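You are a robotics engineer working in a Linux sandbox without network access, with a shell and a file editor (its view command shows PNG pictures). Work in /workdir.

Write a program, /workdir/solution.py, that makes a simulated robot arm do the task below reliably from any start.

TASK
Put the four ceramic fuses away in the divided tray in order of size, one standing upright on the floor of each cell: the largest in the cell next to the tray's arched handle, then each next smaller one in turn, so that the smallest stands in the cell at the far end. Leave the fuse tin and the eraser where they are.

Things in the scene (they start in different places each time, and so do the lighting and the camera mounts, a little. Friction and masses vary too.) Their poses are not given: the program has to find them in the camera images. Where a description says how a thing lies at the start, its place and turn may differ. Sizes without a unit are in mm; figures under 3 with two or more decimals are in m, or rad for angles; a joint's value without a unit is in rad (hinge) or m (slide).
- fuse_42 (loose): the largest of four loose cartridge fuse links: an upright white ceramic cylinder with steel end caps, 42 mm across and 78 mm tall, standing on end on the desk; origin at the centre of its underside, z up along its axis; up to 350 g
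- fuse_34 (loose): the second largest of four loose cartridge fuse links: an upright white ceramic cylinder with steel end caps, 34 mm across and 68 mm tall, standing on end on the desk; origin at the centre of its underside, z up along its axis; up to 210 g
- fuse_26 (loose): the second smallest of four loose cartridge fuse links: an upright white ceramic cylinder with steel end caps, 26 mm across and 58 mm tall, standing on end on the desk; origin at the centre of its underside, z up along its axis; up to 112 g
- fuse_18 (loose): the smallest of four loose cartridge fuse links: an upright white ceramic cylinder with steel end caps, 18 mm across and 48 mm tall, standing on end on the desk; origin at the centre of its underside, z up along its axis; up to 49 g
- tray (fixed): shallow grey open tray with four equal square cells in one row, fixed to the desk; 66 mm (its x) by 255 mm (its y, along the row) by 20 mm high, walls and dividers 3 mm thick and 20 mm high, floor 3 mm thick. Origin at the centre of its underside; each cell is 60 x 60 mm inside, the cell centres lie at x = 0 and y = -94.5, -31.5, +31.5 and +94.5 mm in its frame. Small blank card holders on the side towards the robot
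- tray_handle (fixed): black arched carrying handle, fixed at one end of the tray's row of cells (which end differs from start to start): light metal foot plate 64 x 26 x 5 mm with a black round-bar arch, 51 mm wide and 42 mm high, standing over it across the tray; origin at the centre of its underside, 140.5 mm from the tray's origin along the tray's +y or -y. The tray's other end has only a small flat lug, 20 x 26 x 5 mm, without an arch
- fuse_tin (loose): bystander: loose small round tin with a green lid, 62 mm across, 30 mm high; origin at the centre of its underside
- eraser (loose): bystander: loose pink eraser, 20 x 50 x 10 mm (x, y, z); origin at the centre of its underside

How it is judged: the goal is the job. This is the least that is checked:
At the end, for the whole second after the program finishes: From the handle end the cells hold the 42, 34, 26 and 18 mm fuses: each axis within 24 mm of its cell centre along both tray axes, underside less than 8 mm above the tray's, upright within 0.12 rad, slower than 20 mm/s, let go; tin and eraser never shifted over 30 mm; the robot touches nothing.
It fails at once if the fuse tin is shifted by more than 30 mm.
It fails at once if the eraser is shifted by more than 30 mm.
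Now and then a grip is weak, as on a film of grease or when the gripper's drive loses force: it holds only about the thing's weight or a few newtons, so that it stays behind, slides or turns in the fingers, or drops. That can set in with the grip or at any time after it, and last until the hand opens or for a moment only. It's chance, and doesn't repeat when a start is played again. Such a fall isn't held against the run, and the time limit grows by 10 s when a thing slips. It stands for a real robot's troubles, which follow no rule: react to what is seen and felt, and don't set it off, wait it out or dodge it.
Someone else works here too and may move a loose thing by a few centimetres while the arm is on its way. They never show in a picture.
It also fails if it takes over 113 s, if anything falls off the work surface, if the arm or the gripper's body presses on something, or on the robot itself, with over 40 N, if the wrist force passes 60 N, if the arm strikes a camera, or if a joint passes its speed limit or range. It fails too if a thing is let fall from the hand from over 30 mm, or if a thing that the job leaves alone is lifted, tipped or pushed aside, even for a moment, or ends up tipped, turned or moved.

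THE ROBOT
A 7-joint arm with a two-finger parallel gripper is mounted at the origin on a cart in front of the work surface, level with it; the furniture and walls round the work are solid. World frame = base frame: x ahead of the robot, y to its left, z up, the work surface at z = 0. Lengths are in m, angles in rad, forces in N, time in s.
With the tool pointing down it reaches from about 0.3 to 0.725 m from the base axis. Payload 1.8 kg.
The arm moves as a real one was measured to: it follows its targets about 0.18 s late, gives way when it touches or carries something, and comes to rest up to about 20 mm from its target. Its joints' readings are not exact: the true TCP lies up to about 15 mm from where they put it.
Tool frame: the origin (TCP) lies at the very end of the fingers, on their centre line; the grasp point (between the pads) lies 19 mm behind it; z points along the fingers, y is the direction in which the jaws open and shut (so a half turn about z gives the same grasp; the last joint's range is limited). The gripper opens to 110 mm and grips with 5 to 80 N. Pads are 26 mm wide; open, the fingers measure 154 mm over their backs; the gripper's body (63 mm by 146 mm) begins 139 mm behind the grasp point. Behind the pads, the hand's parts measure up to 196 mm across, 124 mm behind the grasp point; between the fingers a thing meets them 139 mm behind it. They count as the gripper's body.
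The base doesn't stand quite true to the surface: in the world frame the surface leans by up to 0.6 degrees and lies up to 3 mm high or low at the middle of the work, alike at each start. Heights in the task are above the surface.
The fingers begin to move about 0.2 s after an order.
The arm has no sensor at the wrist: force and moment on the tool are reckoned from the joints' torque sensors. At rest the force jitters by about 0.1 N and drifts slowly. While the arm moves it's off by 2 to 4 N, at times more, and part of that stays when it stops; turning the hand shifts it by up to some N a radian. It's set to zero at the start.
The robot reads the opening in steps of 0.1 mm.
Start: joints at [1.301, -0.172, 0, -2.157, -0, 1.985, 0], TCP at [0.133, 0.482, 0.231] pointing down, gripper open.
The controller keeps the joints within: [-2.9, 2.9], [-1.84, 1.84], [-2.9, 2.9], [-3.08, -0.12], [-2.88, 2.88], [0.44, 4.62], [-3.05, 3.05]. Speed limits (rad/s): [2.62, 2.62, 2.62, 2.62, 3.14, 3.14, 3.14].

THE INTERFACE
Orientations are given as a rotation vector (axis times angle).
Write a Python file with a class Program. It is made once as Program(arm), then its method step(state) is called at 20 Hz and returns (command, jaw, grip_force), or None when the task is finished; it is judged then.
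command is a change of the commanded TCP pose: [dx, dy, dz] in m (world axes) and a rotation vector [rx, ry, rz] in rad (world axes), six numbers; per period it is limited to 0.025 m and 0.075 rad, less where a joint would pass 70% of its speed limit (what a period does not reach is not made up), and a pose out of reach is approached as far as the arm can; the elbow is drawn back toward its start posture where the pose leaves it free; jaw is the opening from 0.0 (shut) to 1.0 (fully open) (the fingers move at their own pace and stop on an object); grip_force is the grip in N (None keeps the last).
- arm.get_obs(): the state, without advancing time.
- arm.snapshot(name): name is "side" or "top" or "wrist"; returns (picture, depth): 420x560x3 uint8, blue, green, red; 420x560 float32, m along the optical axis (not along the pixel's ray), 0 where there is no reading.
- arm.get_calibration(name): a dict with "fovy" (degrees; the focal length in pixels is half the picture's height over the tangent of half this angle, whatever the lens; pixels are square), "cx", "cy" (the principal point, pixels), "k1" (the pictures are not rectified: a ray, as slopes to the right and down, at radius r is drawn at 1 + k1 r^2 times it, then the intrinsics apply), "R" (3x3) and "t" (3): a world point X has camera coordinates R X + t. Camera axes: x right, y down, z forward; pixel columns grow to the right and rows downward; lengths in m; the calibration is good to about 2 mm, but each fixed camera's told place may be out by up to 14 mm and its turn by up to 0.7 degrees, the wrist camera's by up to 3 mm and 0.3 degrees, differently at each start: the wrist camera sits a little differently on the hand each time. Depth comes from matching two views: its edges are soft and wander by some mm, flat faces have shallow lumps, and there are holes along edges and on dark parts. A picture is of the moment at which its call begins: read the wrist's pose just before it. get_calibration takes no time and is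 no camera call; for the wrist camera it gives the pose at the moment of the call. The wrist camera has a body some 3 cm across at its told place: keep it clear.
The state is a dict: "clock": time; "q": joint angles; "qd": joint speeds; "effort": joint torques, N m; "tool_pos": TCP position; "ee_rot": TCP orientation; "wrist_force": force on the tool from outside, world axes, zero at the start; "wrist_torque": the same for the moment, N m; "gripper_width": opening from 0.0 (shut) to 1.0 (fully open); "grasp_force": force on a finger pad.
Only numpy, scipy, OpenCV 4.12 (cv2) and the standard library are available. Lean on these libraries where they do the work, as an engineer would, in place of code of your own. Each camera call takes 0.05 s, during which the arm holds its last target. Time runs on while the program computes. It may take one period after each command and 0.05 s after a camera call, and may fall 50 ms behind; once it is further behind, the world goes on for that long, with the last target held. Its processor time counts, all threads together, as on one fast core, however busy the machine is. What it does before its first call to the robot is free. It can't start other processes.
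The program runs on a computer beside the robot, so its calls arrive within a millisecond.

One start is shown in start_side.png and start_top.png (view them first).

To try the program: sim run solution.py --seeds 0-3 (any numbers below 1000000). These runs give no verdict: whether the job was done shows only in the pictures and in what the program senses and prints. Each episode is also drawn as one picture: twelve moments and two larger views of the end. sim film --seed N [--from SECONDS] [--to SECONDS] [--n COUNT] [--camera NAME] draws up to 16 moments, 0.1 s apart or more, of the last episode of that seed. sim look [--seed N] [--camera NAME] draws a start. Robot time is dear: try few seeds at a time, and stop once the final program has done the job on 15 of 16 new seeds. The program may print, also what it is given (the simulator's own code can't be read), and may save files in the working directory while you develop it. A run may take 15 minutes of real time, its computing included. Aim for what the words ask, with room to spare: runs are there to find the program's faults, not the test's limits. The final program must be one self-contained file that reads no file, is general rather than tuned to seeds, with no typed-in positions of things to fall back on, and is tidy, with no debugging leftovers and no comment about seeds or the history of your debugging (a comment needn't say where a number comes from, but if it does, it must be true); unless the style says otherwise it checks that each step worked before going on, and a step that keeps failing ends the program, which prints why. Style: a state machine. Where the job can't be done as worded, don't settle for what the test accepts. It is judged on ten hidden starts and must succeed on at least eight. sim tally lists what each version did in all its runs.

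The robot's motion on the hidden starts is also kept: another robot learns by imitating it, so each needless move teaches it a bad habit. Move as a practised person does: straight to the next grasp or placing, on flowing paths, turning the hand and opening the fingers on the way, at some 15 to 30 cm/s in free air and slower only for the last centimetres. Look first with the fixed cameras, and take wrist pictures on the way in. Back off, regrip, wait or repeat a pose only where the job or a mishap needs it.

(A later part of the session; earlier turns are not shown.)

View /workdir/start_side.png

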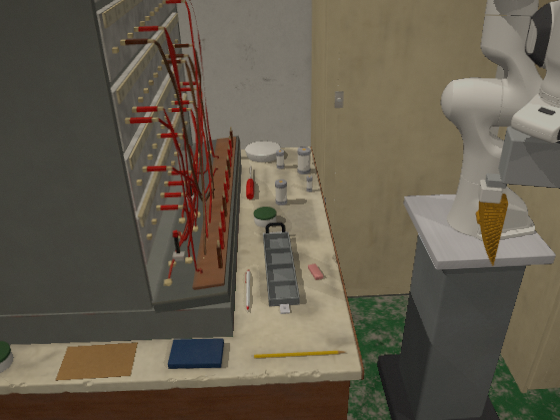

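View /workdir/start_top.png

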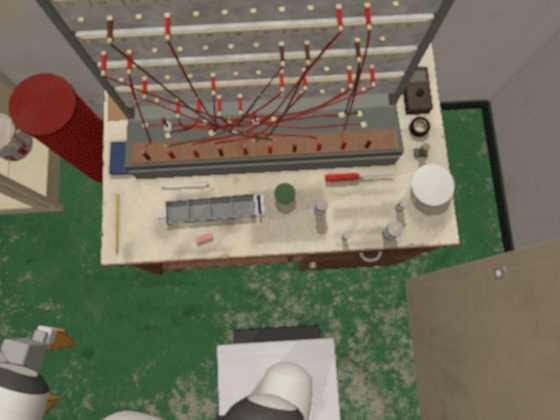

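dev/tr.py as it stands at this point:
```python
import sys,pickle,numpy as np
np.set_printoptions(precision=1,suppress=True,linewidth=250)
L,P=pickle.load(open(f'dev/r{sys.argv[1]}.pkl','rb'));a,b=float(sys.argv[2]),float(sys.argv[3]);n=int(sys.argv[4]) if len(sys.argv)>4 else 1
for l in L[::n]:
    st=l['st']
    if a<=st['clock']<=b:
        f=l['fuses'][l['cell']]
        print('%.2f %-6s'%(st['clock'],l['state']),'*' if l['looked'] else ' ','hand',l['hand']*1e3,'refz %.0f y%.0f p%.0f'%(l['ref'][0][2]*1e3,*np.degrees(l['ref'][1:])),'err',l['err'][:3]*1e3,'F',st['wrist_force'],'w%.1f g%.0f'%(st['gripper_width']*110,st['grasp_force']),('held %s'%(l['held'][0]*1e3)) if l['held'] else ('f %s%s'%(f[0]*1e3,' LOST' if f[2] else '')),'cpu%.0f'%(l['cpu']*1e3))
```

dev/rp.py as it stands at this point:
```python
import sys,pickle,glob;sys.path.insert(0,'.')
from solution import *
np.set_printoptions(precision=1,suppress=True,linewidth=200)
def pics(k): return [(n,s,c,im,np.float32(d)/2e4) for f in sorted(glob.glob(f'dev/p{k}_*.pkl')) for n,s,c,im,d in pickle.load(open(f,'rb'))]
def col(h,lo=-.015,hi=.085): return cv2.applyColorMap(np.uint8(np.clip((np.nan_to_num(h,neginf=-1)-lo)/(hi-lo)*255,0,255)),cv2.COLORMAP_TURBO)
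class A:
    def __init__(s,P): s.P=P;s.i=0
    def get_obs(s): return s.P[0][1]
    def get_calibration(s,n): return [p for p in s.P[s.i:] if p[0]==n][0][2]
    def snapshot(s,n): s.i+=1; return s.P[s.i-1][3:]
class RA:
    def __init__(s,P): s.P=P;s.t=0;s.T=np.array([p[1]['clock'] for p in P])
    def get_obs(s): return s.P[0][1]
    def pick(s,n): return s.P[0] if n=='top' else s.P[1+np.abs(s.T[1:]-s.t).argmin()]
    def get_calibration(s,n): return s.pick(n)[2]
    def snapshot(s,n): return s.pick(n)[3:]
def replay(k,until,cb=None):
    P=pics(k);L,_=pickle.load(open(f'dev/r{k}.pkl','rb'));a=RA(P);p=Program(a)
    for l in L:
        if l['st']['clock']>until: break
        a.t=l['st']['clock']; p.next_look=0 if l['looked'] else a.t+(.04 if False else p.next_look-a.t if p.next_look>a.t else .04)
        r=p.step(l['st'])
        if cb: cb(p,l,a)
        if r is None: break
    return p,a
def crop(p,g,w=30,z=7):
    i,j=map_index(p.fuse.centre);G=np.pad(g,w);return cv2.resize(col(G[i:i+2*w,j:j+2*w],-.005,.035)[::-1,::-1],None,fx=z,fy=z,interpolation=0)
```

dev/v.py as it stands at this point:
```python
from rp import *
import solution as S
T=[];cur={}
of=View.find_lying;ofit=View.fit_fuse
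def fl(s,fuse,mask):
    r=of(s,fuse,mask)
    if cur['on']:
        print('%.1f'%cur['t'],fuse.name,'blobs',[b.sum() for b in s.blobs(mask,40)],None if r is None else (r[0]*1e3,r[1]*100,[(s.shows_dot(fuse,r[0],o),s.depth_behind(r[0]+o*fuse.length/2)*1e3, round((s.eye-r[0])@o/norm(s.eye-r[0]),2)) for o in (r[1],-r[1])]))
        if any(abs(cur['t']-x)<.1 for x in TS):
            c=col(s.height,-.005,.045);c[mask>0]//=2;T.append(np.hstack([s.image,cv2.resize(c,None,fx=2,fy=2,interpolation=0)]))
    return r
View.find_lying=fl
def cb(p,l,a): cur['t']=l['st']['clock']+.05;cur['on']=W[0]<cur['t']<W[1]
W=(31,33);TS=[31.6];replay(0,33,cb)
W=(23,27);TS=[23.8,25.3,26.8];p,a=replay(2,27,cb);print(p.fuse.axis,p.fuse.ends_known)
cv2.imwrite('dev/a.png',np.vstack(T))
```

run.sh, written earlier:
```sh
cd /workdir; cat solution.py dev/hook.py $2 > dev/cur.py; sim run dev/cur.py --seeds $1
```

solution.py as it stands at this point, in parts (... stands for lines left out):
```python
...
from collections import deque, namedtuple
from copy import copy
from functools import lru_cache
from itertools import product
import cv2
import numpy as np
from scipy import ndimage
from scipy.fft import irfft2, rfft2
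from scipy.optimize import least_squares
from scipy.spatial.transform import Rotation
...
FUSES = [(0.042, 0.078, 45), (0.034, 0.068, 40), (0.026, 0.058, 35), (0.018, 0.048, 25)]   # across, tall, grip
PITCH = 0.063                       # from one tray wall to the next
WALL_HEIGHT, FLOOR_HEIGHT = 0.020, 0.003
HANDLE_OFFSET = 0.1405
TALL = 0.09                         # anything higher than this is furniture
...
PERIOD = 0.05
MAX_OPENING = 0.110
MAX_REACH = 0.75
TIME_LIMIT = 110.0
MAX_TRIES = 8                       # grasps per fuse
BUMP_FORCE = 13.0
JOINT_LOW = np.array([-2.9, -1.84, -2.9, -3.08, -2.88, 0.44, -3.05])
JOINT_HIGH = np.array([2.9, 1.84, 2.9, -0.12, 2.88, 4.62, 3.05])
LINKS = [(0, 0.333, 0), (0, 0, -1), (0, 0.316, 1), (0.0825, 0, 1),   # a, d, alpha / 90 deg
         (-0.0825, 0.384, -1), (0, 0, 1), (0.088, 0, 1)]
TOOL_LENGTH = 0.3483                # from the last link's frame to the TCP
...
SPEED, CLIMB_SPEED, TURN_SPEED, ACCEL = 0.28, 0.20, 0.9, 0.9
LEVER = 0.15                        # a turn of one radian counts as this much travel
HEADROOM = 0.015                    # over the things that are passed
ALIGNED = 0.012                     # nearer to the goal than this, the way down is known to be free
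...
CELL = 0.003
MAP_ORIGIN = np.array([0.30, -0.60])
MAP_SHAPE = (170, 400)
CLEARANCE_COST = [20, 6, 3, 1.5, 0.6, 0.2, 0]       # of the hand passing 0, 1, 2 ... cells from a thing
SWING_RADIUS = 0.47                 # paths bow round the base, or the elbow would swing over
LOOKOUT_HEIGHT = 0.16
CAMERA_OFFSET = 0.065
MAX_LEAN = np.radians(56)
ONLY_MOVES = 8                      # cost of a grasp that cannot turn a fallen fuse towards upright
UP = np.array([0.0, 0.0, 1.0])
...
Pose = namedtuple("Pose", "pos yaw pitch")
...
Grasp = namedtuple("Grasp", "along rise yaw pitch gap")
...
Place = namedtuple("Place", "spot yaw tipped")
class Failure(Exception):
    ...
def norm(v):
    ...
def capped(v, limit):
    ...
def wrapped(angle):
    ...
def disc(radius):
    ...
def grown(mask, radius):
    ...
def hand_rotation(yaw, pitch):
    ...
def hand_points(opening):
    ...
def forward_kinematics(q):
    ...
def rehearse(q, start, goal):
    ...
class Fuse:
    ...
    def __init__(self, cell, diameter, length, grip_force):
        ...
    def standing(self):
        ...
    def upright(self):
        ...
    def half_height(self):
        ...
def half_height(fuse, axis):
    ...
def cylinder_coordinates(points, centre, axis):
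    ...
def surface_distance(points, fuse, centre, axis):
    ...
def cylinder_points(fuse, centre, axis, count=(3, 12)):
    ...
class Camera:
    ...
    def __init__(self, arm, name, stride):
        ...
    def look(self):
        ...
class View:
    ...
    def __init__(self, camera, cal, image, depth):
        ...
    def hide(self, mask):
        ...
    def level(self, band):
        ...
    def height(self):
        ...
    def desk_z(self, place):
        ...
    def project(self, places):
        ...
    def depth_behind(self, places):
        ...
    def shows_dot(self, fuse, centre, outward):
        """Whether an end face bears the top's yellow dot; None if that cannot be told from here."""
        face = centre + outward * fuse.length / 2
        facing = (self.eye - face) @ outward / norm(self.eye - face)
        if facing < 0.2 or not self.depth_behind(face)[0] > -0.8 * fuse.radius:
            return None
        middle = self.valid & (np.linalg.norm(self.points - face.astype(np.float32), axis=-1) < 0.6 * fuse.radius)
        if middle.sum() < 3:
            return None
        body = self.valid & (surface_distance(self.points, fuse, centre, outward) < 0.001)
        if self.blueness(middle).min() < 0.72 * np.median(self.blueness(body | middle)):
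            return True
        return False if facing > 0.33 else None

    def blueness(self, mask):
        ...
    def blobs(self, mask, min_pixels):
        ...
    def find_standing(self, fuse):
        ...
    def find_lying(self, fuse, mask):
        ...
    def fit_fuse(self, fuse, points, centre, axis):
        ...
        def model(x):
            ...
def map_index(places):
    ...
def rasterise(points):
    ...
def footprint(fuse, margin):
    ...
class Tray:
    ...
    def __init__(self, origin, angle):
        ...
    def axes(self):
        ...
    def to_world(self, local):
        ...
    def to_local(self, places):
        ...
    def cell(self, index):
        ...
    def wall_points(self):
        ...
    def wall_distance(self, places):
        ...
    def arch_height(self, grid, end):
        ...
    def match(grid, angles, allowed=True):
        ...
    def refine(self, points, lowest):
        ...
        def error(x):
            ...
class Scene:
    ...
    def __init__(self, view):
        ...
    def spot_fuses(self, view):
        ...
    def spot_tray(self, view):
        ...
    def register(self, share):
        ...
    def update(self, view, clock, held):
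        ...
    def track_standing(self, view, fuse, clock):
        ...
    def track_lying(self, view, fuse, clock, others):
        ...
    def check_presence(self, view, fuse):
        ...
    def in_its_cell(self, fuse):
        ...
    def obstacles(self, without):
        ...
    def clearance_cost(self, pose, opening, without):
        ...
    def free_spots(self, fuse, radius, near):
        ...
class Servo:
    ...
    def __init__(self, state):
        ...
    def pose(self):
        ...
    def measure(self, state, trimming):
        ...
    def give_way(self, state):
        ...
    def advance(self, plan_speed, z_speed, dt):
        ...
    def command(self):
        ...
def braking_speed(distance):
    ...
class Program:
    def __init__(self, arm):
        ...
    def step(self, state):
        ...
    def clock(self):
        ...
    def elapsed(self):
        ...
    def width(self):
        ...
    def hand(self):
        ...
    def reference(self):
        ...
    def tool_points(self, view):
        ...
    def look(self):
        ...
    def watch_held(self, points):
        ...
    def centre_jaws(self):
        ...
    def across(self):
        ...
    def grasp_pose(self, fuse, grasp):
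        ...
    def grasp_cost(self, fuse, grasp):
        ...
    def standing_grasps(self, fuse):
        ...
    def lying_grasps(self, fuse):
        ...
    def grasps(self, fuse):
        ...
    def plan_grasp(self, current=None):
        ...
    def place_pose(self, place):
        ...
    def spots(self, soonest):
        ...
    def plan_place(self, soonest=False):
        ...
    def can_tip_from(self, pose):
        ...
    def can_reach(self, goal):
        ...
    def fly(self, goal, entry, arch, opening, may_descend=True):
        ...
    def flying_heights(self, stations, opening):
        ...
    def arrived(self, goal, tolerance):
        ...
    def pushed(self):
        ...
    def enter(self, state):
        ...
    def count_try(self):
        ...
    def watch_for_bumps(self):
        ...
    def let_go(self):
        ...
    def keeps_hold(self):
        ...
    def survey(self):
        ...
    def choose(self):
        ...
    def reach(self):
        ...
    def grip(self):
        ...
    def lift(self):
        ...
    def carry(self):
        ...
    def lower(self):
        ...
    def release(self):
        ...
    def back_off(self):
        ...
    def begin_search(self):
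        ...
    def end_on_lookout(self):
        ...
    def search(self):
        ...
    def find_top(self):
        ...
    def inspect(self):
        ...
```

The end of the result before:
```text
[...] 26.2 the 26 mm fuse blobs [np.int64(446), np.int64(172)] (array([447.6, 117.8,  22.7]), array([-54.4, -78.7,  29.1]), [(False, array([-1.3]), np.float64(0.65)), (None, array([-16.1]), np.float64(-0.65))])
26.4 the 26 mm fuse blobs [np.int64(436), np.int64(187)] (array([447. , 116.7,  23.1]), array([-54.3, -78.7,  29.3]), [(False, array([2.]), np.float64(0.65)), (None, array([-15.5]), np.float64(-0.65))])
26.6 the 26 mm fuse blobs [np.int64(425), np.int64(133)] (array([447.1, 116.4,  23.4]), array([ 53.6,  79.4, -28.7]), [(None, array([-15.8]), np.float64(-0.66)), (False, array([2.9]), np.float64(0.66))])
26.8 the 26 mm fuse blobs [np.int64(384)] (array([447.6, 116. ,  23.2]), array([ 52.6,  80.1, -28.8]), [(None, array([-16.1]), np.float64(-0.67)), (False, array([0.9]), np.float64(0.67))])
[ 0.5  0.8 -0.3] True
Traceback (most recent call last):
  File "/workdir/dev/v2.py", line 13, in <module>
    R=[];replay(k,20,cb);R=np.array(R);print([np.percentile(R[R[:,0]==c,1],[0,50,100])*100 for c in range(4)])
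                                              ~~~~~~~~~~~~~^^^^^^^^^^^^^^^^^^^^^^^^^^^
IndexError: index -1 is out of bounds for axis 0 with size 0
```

```bash
cd /workdir; sed -i 's/< 0.72 \* np.median/< 0.76 * np.median/' solution.py; sed -i 's/^CELLS=.*/CELLS=[0,1,2,3];FRAC=(0.05,.55)/' dev/drop.py; rm dev/r[0-9]*.pkl dev/p[0-9]*.pkl; bash dev/run.sh 16-19 dev/drop.py
```

```text
seed 16: ran (34.92 s, 0.42 s of it while the program computed)
  peaks (forces smoothed over 0.04 s; joint_speed as a share of its limit): {'wrist_N': 7.15, 'joint_speed': 0.29}; upsets: ['fuse_42 was moved 20 mm at 3.1 s']
  printed:
    inject {'cell': 2, 'frac': 0.47, 't': None}
    0.0 reach 42   | 4.7 grip 42  yaw 50 pitch 0 gap 36 cost 0.0 | 8.2 release 42 slid 0.2  |
    8.5 reach 34   | 10.7 grip 34  yaw 87 pitch 0 gap 36 cost 0.2 | 13.9 release 34 slid 0.3  |
    14.3 reach 26   | 17.7 grip 26  yaw 87 pitch 0 gap 36 cost 0.0 | The grip on the 26 mm fuse is failing; setting it down.
    Dropped the 26 mm fuse.
    20.2 release 26 slid 0.4  |
    20.6 reach 26   | 21.9 grip 26  yaw 87 pitch 0 gap 36 cost 0.0 | 25.1 release 26 slid 0.2  |
    25.4 reach 18   | 28.3 grip 18  yaw 87 pitch 0 gap 36 cost 0.0 | 31.9 release 18 slid 0.3  |
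    32.3 inspect 18   | All four fuses stand in their cells.
    33.4 end 18   | final [array([0.6, 0.2, 2.7]), array([ 0.4, -1. ,  2.7]), array([-2.2, -1. ,  2.9]), array([-1.2,  1.2,  2.9])]
    log 1
seed 17: ran (46.58 s, 0.82 s of it while the program computed)
  peaks (forces smoothed over 0.04 s; joint_speed as a share of its limit): {'wrist_N': 8.05, 'joint_speed': 0.63}
  printed:
    inject {'cell': 1, 'frac': 0.39, 't': None}
    0.1 reach 42   | 5.1 grip 42  yaw 88 pitch 0 gap 36 cost 0.0 | 9.6 release 42 slid 0.3  |
    9.9 reach 34   | 12.6 grip 34  yaw 88 pitch 0 gap 36 cost 0.0 | The grip on the 34 mm fuse is failing; setting it down.
    Dropped the 34 mm fuse.
    14.5 release 34 slid 30.9  |
    14.9 search 34   | 15.0 reach 34   | 17.4 search 34   | 17.5 find_top 34   | 18.0 reach 34   | 19.4 search 34   | 19.5 find_top 34   | 20.2 reach 34   | 21.4 search 34   | 21.5 find_top 34   | 22.2 reach 34   | 27.8 grip 34  yaw 171 pitch 45 gap 12 cost 6.0 | 31.6 release 34 slid 0.4  |
    31.9 reach 26   | 34.9 grip 26  yaw 87 pitch 0 gap 36 cost 0.0 | 38.4 release 26 slid 0.3  |
    38.7 reach 18   | 41.2 grip 18  yaw 88 pitch 0 gap 36 cost 0.0 | 43.9 release 18 slid 0.3  |
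    44.2 inspect 18   | All four fuses stand in their cells.
    45.0 end 18   | final [array([-0.6, -2.1,  3.2]), array([-3.1, -6. ,  3.2]), array([ 0.6, -0. ,  3. ]), array([ 0.4, -1.3,  2.9])]
    log 2
seed 18: ran (17.83 s, 0.38 s of it while the program computed)
  peaks (forces smoothed over 0.04 s; joint_speed as a share of its limit): {'wrist_N': 3.79, 'joint_speed': 0.57}; upsets: ['fuse_42 was moved 35 mm at 3.8 s']
  printed:
    inject {'cell': 0, 'frac': 0.5, 't': None}
    0.0 reach 42   | 5.0 grip 42  yaw 82 pitch 0 gap 36 cost 0.0 | The grip on the 42 mm fuse is failing; setting it down.
    Dropped the 42 mm fuse.
    8.0 release 42 slid 0.2  |
    8.4 search 42   | 9.1 find_top 42   | 10.3 reach 42   | 16.0 grip 42  yaw -143 pitch 0 gap 30 cost 0.0 | Stopped: there is no room to set the 42 mm fuse down.
    final [array([ -33.5, -283.2,  -18.9]), array([  83.5, -534. ,    0. ]), array([ 104.2, -235.2,   -0.2]), array([  75.3, -330.9,   -0.2])]
    log 0
seed 19: ran (31.05 s, 0.45 s of it while the program computed)
  peaks (forces smoothed over 0.04 s; joint_speed as a share of its limit): {'wrist_N': 7.38, 'joint_speed': 0.39}
  printed:
    inject {'cell': 3, 'frac': 0.37, 't': None}
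    0.1 reach 42   | 4.1 grip 42  yaw 83 pitch 0 gap 36 cost 0.0 | 7.8 release 42 slid 0.2  |
    8.1 reach 34   | 11.7 grip 34  yaw 112 pitch 0 gap 36 cost 0.0 | 15.6 release 34 slid 0.3  |
    15.9 reach 26   | 19.3 grip 26  yaw 83 pitch 0 gap 36 cost 0.0 | 22.9 release 26 slid 0.3  |
    23.2 reach 18   | 25.3 grip 18  yaw 82 pitch 0 gap 36 cost 0.0 | The grip on the 18 mm fuse is failing; setting it down.
    Dropped the 18 mm fuse.
    26.9 release 18 slid 3.4  |
    27.4 search 18   | 27.5 reach 18   | 29.2 grip 18  yaw 125 pitch 0 gap 30 cost 6.0 | Stopped: there is no room to set the 18 mm fuse down.
    final [array([1.8, 2.8, 3.1]), array([ 0.6, -0.3,  3. ]), array([-1.2, -2.1,  3. ]), array([ 22.9, -56. , -12.9])]
    log 3
seed 16 drawn, picture: /workdir/pics/film_34_16.png
seed 17 drawn, picture: /workdir/pics/film_34_17.png
seed 18 drawn, picture: /workdir/pics/film_34_18.png
seed 19 drawn, picture: /workdir/pics/film_34_19.png
4 run
```

View /workdir/pics/film_34_17.png

View /workdir/pics/film_34_18.png

```bash
cd /workdir; python3 dev/tr.py 2 14.5 32 6| cut -c1-170; cat > dev/v.py <<'E'
from rp import *
np.set_printoptions(precision=2)
T=[]
for k in (0,3):
    p,a=replay(k,99);print(p.held,p.now['q'],p.reference)
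    T.append(cv2.resize(col(p.scene.obstacles(p.fuse)[0],-.005,.05)[::-1,::-1],None,fx=3,fy=3,interpolation=0))
    for spot,t in p.spots(False):
        o=[]
        for yaw in p.across+np.radians([-195,-180,-165,-15,0,15]):
            pose=p.place_pose(Place(spot,yaw,t));o.append((round(np.degrees(yaw)),round(float(p.scene.clearance_cost(pose,2*p.fuse.radius+.018,p.fuse)),1),int(p.can_reach(pose)),int(p.can_tip_from(pose))))
        print(spot,t,o)
cv2.imwrite('dev/a.png',np.vstack(T))
E
python3 dev/v.py
```

View /workdir/dev/a.png

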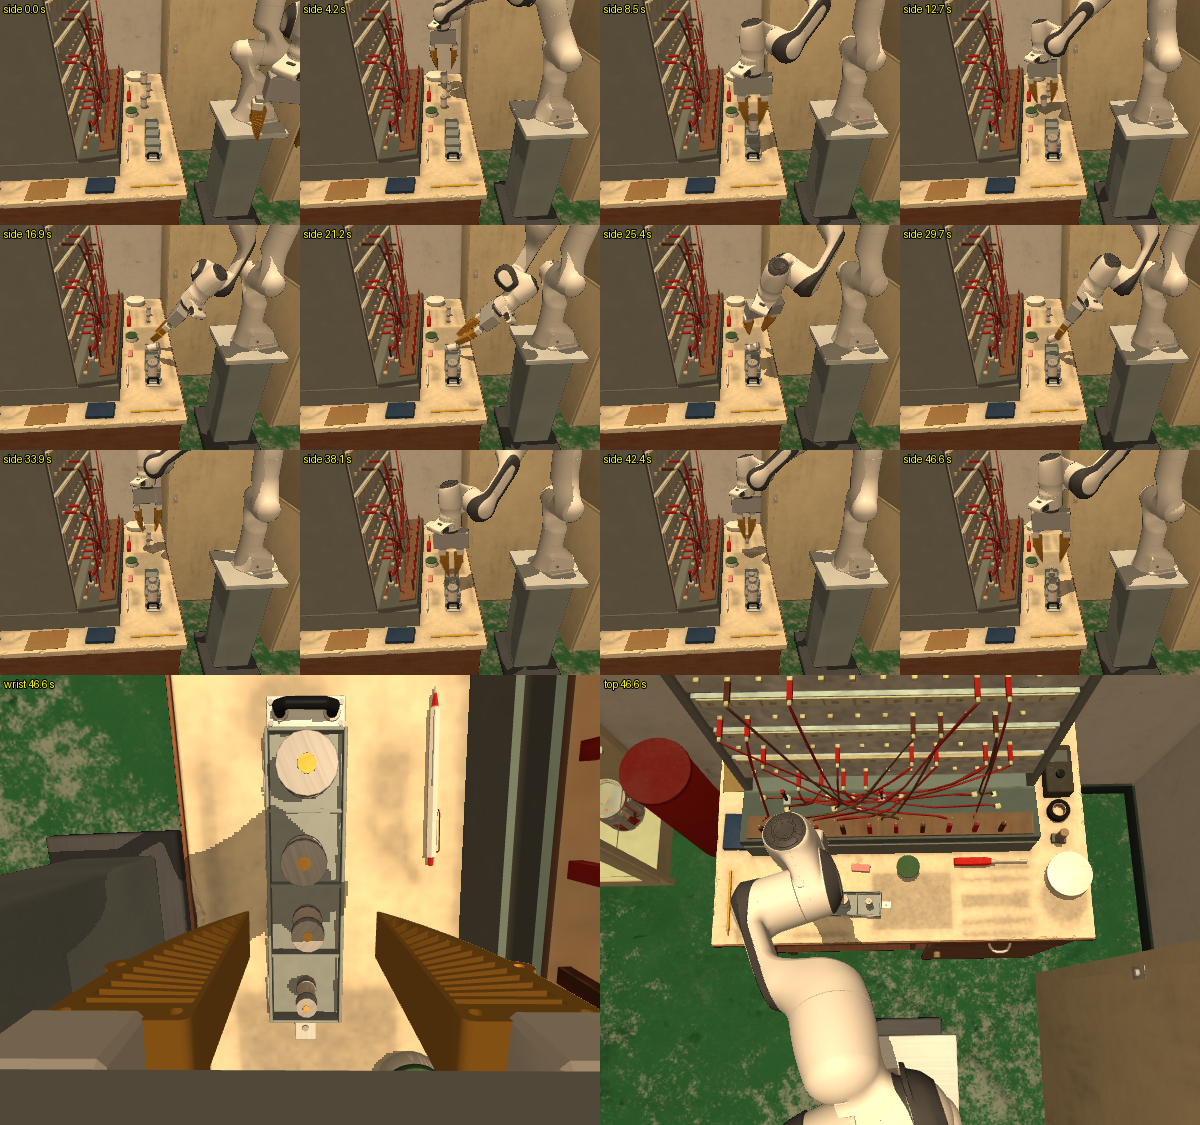

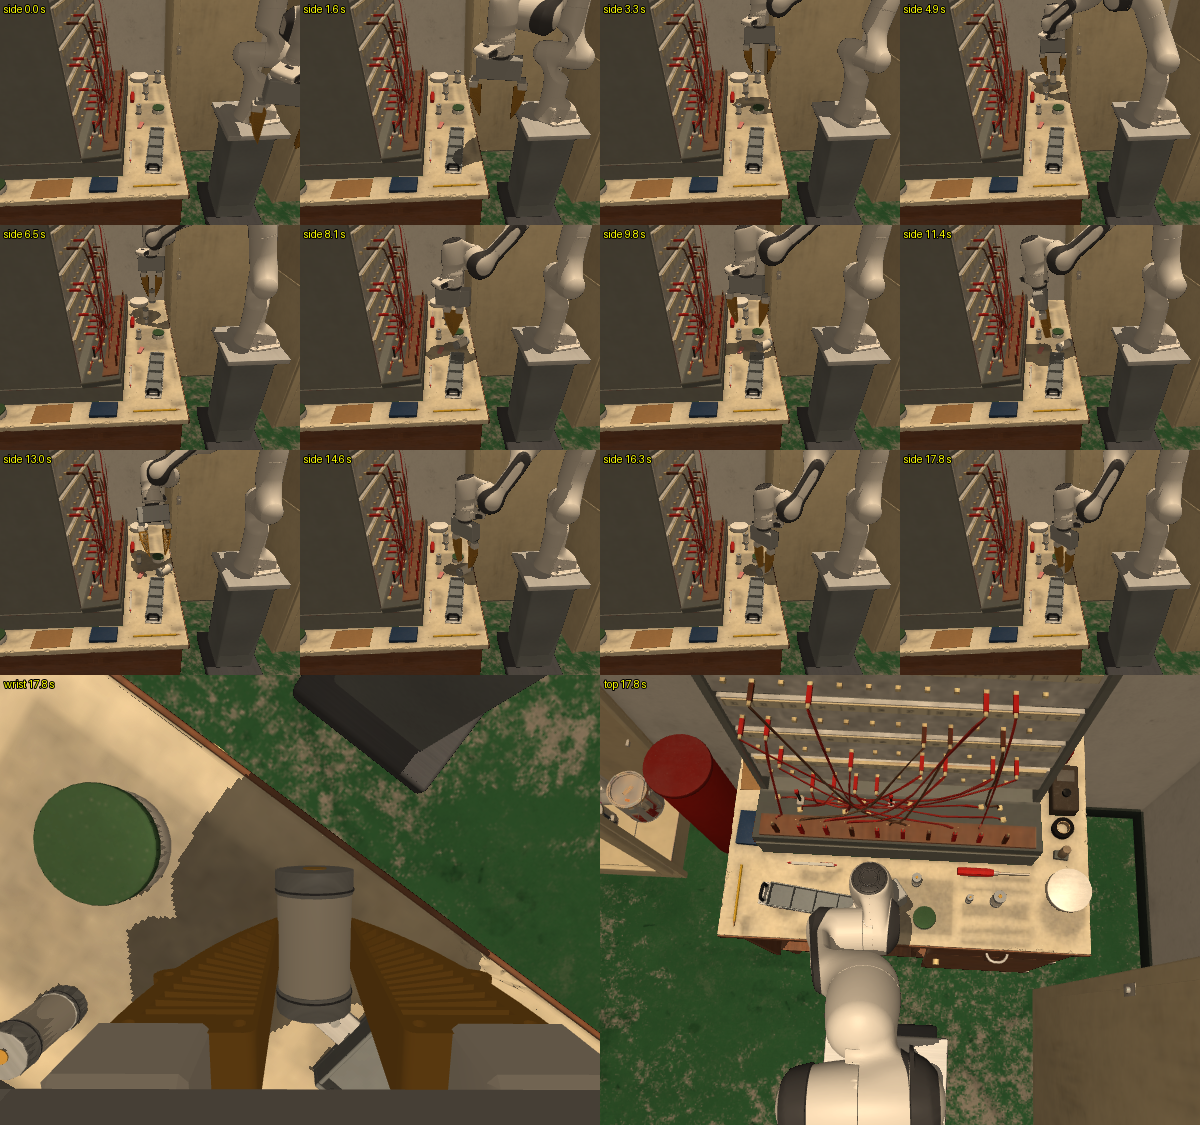

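```text
14.92 search   hand [504.2 169.9 106.6] refz 103 y88 p-0 err [ 0.7 -7.5 -4. ] F [-0.   3.4 -0.5] w48.6 g0 f [509.2 112.   34. ] LOST cpu0
15.39 reach    hand [506.3 153.5 112.4] refz 115 y100 p6 err [-1.   0.2  0.3] F [1.  0.7 0.5] w107.2 g0 f [495.2  72.3  28.9] cpu0
15.79 reach    hand [504.5 140.9 115.6] refz 116 y118 p16 err [-4.8 -3.4  0.1] F [-0.1  1.9  1.6] w64.1 g0 f [497.3  72.6  27.9] cpu0
16.19 reach    hand [498.9 118.4 116.9] refz 113 y136 p26 err [-2.8  1.4 -0.5] F [-1.2  2.2  0.5] w64.0 g0 f [492.5  75.1  29. ] cpu0
16.59 reach    hand [489.2 105.  106.4] refz 97 y154 p36 err [-1.  -1.6  1.5] F [-0.2 -0.1  1.5] w64.0 g0 f [489.7  76.8  29.2] cpu0
16.99 reach    hand [477.1  86.   93.3] refz 80 y170 p44 err [ 0.2  2.3 -1.3] F [ 0.9 -0.5  1.2] w64.0 g0 f [485.2  77.5  29.7] cpu0
17.39 reach    hand [464.5  80.8  77.8] refz 40 y171 p45 err [  1.5  -0.4 -16.1] F [-0.5 -0.4  0.1] w64.0 g0 f [480.1  77.1  30. ] cpu2
17.79 find_top   hand [458.3  77.   49.6] refz 89 y159 p42 err [ 6.1 -0.3 -2. ] F [-1.5 -0.7 -0. ] w64.0 g0 f [646.6 -10.   42.3] cpu3
18.19 reach    hand [477.1  65.2  88.1] refz 104 y152 p41 err [ -0.6 -15.5  18.1] F [ 3.7 -0.1  1.1] w110.0 g0 f [478.9  76.8  30.2] cpu0
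18.59 reach    hand [474.2  56.7  89.7] refz 87 y167 p51 err [-0.2 -0.5  8. ] F [-0.3 -0.9  1.9] w64.9 g0 f [481.1  77.4  29.9] cpu0
18.99 reach    hand [462.9  71.   80.1] refz 60 y171 p55 err [1.9 6.8 1.4] F [ 0.2 -1.2 -1.2] w64.0 g0 f [479.8  78.8  29.5] cpu0
19.39 reach    hand [459.2  75.6  47.5] refz 38 y171 p55 err [ 4.1  5.6 -0.5] F [ 0.8 -0.9 -0.3] w64.0 g0 f [479.8  78.8  29.5] cpu0
19.79 find_top   hand [465.7  81.6  40. ] refz 86 y163 p52 err [-2.4 -0.7  4. ] F [ 0.2 -2.9 -2.5] w64.0 g0 f [646.8  -4.8  44.3] cpu1
20.19 find_top   hand [476.5  66.4 100.2] refz 119 y144 p46 err [-3.4 -9.2  5. ] F [-0.3 -0.9  1.2] w109.6 g0 f [646.8  -4.8  44.3] cpu3
20.59 reach    hand [480.4  47.2 111.6] refz 97 y157 p45 err [-1.2 -5.  -0.8] F [ 1.7 -0.6  2.4] w101.0 g0 f [481.4  77.9  30. ] cpu0
20.99 reach    hand [471.6  70.   83.7] refz 69 y171 p45 err [-3.5 -0.4  5.7] F [ 0.9 -0.1  0.5] w64.0 g0 f [478.8  77.2  30.6] cpu0
21.39 reach    hand [456.6  76.7  53.7] refz 36 y171 p45 err [ 4.6  1.4 -0.7] F [ 2.2 -1.7  1.5] w64.0 g0 f [478.   75.7  30.1] cpu1
21.79 find_top   hand [461.2  78.1  36.8] refz 84 y162 p43 err [-0.2 -0.3  5.8] F [-0.9 -2.5 -0.8] w64.0 g0 f [646.5  -5.6  43.8] cpu5
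22.19 find_top   hand [477.5  65.7  86. ] refz 119 y151 p40 err [-7.  -9.7 18.2] F [-0.  -0.1  0.5] w109.6 g0 f [646.6  -6.1  35.4] cpu1
22.80 reach    hand [469.7  47.2 100.4] refz 118 y139 p37 err [ 4.4  1.  17.5] F [-0.4 -0.4  1.9] w66.9 g0 f [482.7  78.1  29.5] cpu2
23.20 reach    hand [472.2  51.  125.3] refz 117 y121 p32 err [ 1.4 -0.  -7.9] F [ 0.7 -1.6  0.4] w64.0 g0 f [485.3  78.3  29.5] cpu2
23.60 reach    hand [472.7  53.3 115.3] refz 117 y101 p27 err [0.4 1.8 1.7] F [ 2.4 -0.9  2.1] w64.0 g0 f [488.8  77.8  29.2] cpu0
24.00 reach    hand [473.9  63.2 115.4] refz 117 y81 p22 err [-0.8 -4.   1.2] F [-0.4  0.2  1.5] w64.0 g0 f [491.6  76.4  29.1] cpu0
24.48 reach  * hand [477.   61.5 114.9] refz 116 y76 p21 err [-3.3  2.   1.5] F [ 0.6 -1.4  0.3] w64.0 g0 f [494.   74.1  29.1] cpu100
24.88 reach  * hand [478.1  71.9 115.5] refz 116 y96 p26 err [-3.9 -6.   0.9] F [ 1.8 -0.6  1. ] w64.0 g0 f [493.6  74.7  29.1] cpu62
25.27 reach  * hand [477.7  69.5 112.1] refz 117 y116 p31 err [-2.6 -1.2  4.6] F [2.1 1.7 2.9] w64.0 g0 f [492.5  76.3  29. ] cpu175
25.77 reach    hand [480.   71.8 116.1] refz 109 y136 p36 err [-3.6 -0.4 -0.4] F [-0.3 -1.1  1.1] w46.4 g0 f [489.6  77.2  29.5] cpu0
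26.18 reach    hand [474.9  77.3 100.7] refz 93 y156 p41 err [-0.3 -2.3  2.2] F [-0.4 -0.5  2.4] w46.0 g0 f [486.4  78.1  29.3] cpu0
26.57 reach    hand [468.3  75.3  89.9] refz 74 y170 p45 err [ 1.1  3.7 -2.4] F [ 1.1 -1.4  0.8] w46.0 g0 f [481.2  77.5  30.1] cpu0
26.98 reach    hand [455.3  75.   61. ] refz 45 y171 p45 err [ 9.   4.8 -6.9] F [-0.3 -2.8  0.4] w46.0 g0 f [481.2  77.5  30.1] cpu0
27.38 reach    hand [463.7  80.9  48.3] refz 36 y171 p45 err [ 0.3 -1.1 -4. ] F [ 0.5 -1.3  0.2] w46.0 g0 f [481.2  77.5  30.1] cpu0
27.77 reach    hand [461.5  79.   33.4] refz 32 y171 p45 err [ 2.5  0.8 -0.1] F [ 0.6 -1.2  2.2] w46.0 g0 f [481.2  77.5  30.1] cpu0
28.18 lift   * hand [464.3  79.8  32.9] refz 40 y171 p45 err [-0.3 -0.1 -0.5] F [-1.6 -1.2  2.7] w30.3 g40 held [-11.5   0.   16. ] cpu44
28.62 carry  * hand [467.7  84.9  51.5] refz 81 y169 p43 err [-3.6 -5.1 10.5] F [-0.2 -0.2 -1.6] w30.3 g40 held [-11.7   0.   15.9] cpu57
29.07 carry    hand [468.5  84.1  81.7] refz 108 y155 p31 err [-1.8  8.  17.2] F [ 3.4 -0.7  0.3] w30.3 g40 held [-11.6   0.   15.9] cpu3
29.48 carry    hand [465.4  97.8  92.9] refz 108 y147 p24 err [ 4.6  9.1 13.8] F [ 0.9 -2.4 -0. ] w30.3 g40 held [-11.6   0.   15.9] cpu0
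29.88 carry    hand [469.9 119.7 113.6] refz 108 y131 p10 err [ 4.3  3.5 -6.3] F [-0.2 -2.7  0.3] w30.3 g40 held [-11.6   0.   16. ] cpu1
30.27 carry    hand [481.4 142.6 103.4] refz 108 y116 p-3 err [-0.3  2.6  4.4] F [-0.6 -2.   0. ] w30.3 g40 held [-11.8   0.   15.9] cpu2
30.68 carry    hand [491.5 168.5 107.9] refz 106 y100 p-17 err [-1.9 -2.1  0.4] F [-0.6 -0.4 -0.3] w30.3 g40 held [-11.5   0.   16.1] cpu0
31.07 carry    hand [502.2 187.1 101.6] refz 80 y89 p-26 err [-2.3 -2.3 -2.2] F [ 1.3 -1.3 -0.6] w30.3 g40 held [-11.8   0.   16. ] cpu2
31.48 lower    hand [500.  186.   61.3] refz 57 y88 p-27 err [3.8 2.8 6. ] F [-0.4  1.1  2.7] w30.3 g40 held [-11.9   0.   16. ] cpu0
31.88 release   hand [501.  184.   57.5] refz 53 y88 p-27 err [ 2.6  4.4 -3.9] F [-0.  -0.5  2. ] w39.4 g0 f [500.1 181.1  38.1] cpu0
The grip on the 42 mm fuse is failing; setting it down.
Dropped the 42 mm fuse.
Stopped: there is no room to set the 42 mm fuse down.
(array([ 0.,  0., -0.]), array([ 1., -0., -0.])) [-0.11  0.01  0.19 -2.56  0.    2.57  2.58] Pose(pos=array([0.45, 0.04, 0.02]), yaw=np.float64(-2.5022504315164706), pitch=np.float64(1.314171587428532e-18))
[ 0.56 -0.12] 1 [(-112, inf, 1, 1), (-97, inf, 1, 0), (-82, inf, 1, 0), (68, 46.9, 1, 0), (83, inf, 1, 0), (98, 41.9, 1, 0)]
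[ 0.48 -0.38] 1 [(-112, 0.0, 1, 0), (-97, 0.0, 1, 0), (-82, 0.0, 1, 0), (68, 0.0, 1, 1), (83, 0.0, 1, 1), (98, 0.0, 1, 0)]
The grip on the 18 mm fuse is failing; setting it down.
Dropped the 18 mm fuse.
Stopped: there is no room to set the 18 mm fuse down.
(array([ 0.01, -0.  , -0.01]), array([ 0.99, -0.  , -0.13])) [ 0.05  0.12  0.   -2.46 -0.    2.58 -2.13] Pose(pos=array([0.48, 0.02, 0.  ]), yaw=np.float64(2.186021921923531), pitch=np.float64(1.952341779203201e-13))
[0.48 0.01] 1 [(-112, 40.7, 1, 1), (-97, 40.7, 1, 1), (-82, 40.7, 1, 1), (68, 40.7, 1, 0), (83, 40.7, 1, 0), (98, 40.7, 1, 0)]
[0.52 0.02] 1 [(-112, 40.7, 1, 1), (-97, 40.7, 1, 1), (-82, 40.7, 1, 1), (68, 40.7, 1, 0), (83, 40.7, 1, 0), (98, 40.7, 1, 0)]
[ 0.48 -0.02] 1 [(-112, 40.7, 1, 1), (-97, 40.7, 1, 1), (-82, 40.7, 1, 1), (68, 40.7, 1, 1), (83, 40.7, 1, 1), (98, 40.7, 1, 1)]
[ 0.52 -0.01] 1 [(-112, 40.7, 1, 1), (-97, 40.7, 1, 1), (-82, 40.7, 1, 0), (68, 40.7, 1, 0), (83, 40.7, 1, 1), (98, 40.7, 1, 1)]
[ 0.52 -0.05] 1 [(-112, 40.7, 1, 1), (-97, 40.7, 1, 1), (-82, 40.7, 1, 1), (68, 40.7, 1, 0), (83, 40.7, 1, 0), (98, 40.7, 1, 1)]
[ 0.48 -0.06] 1 [(-112, 40.7, 1, 1), (-97, 40.7, 1, 1), (-82, 40.7, 1, 1), (68, 40.7, 1, 1), (83, 40.7, 1, 1), (98, 40.7, 1, 1)]
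[0.54 0.11] 1 [(-112, 40.7, 1, 0), (-97, 40.7, 1, 0), (-82, 40.7, 1, 0), (68, 40.7, 1, 0), (83, 40.7, 1, 0), (98, 40.7, 1, 0)]
[ 0.48 -0.1 ] 1 [(-112, 40.7, 1, 1), (-97, 40.7, 1, 1), (-82, 40.7, 1, 0), (68, 40.7, 1, 1), (83, 40.7, 1, 1), (98, 40.7, 1, 1)]
[0.54 0.14] 1 [(-112, 40.7, 1, 0), (-97, 40.7, 1, 0), (-82, 40.7, 1, 0), (68, 40.7, 1, 0), (83, 40.7, 1, 0), (98, 40.7, 1, 0)]
[0.58 0.12] 1 [(-112, inf, 1, 1), (-97, inf, 1, 0), (-82, inf, 1, 0), (68, inf, 1, 0), (83, inf, 1, 0), (98, inf, 1, 0)]
[ 0.56 -0.11] 1 [(-112, 40.7, 1, 0), (-97, 40.7, 1, 0), (-82, 40.7, 1, 0), (68, 40.7, 1, 0), (83, 40.7, 1, 0), (98, 40.7, 1, 0)]
[ 0.48 -0.13] 1 [(-112, 40.7, 1, 1), (-97, 40.7, 1, 1), (-82, 40.7, 1, 1), (68, 40.7, 1, 0), (83, 40.7, 1, 0), (98, 40.7, 1, 0)]
[0.55 0.18] 1 [(-112, 40.7, 1, 0), (-97, 40.7, 1, 1), (-82, 40.7, 1, 0), (68, 40.7, 1, 0), (83, 40.7, 1, 0), (98, 40.7, 1, 0)]
[ 0.56 -0.14] 1 [(-112, 40.7, 1, 1), (-97, 40.7, 1, 0), (-82, 40.7, 1, 0), (68, 40.7, 1, 0), (83, 40.7, 1, 0), (98, 40.7, 1, 0)]
[ 0.48 -0.17] 1 [(-112, 40.7, 1, 1), (-97, 40.7, 1, 1), (-82, 40.7, 1, 1), (68, 40.7, 1, 1), (83, 40.7, 1, 1), (98, 40.7, 1, 1)]
[ 0.52 -0.17] 1 [(-112, 40.7, 1, 1), (-97, 40.7, 1, 1), (-82, 40.7, 1, 1), (68, 40.7, 1, 0), (83, 40.7, 1, 1), (98, 40.7, 1, 1)]
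[0.55 0.22] 1 [(-112, 40.7, 1, 0), (-97, 40.7, 1, 0), (-82, 40.7, 1, 0), (68, 40.7, 1, 0), (83, 40.7, 1, 0), (98, 40.7, 1, 0)]
[ 0.55 -0.18] 1 [(-112, 40.7, 1, 1), (-97, 40.7, 1, 1), (-82, 40.7, 1, 0), (68, 40.7, 1, 0), (83, 40.7, 1, 0), (98, 40.7, 1, 1)]
[ 0.48 -0.2 ] 1 [(-112, 40.7, 1, 1), (-97, 40.7, 1, 1), (-82, 40.7, 1, 1), (68, 40.7, 1, 1), (83, 40.7, 1, 1), (98, 40.7, 1, 1)]
[ 0.52 -0.2 ] 1 [(-112, 40.7, 1, 1), (-97, 40.7, 1, 1), (-82, 40.7, 1, 1), (68, 40.7, 1, 0), (83, 40.7, 1, 1), (98, 40.7, 1, 1)]
```

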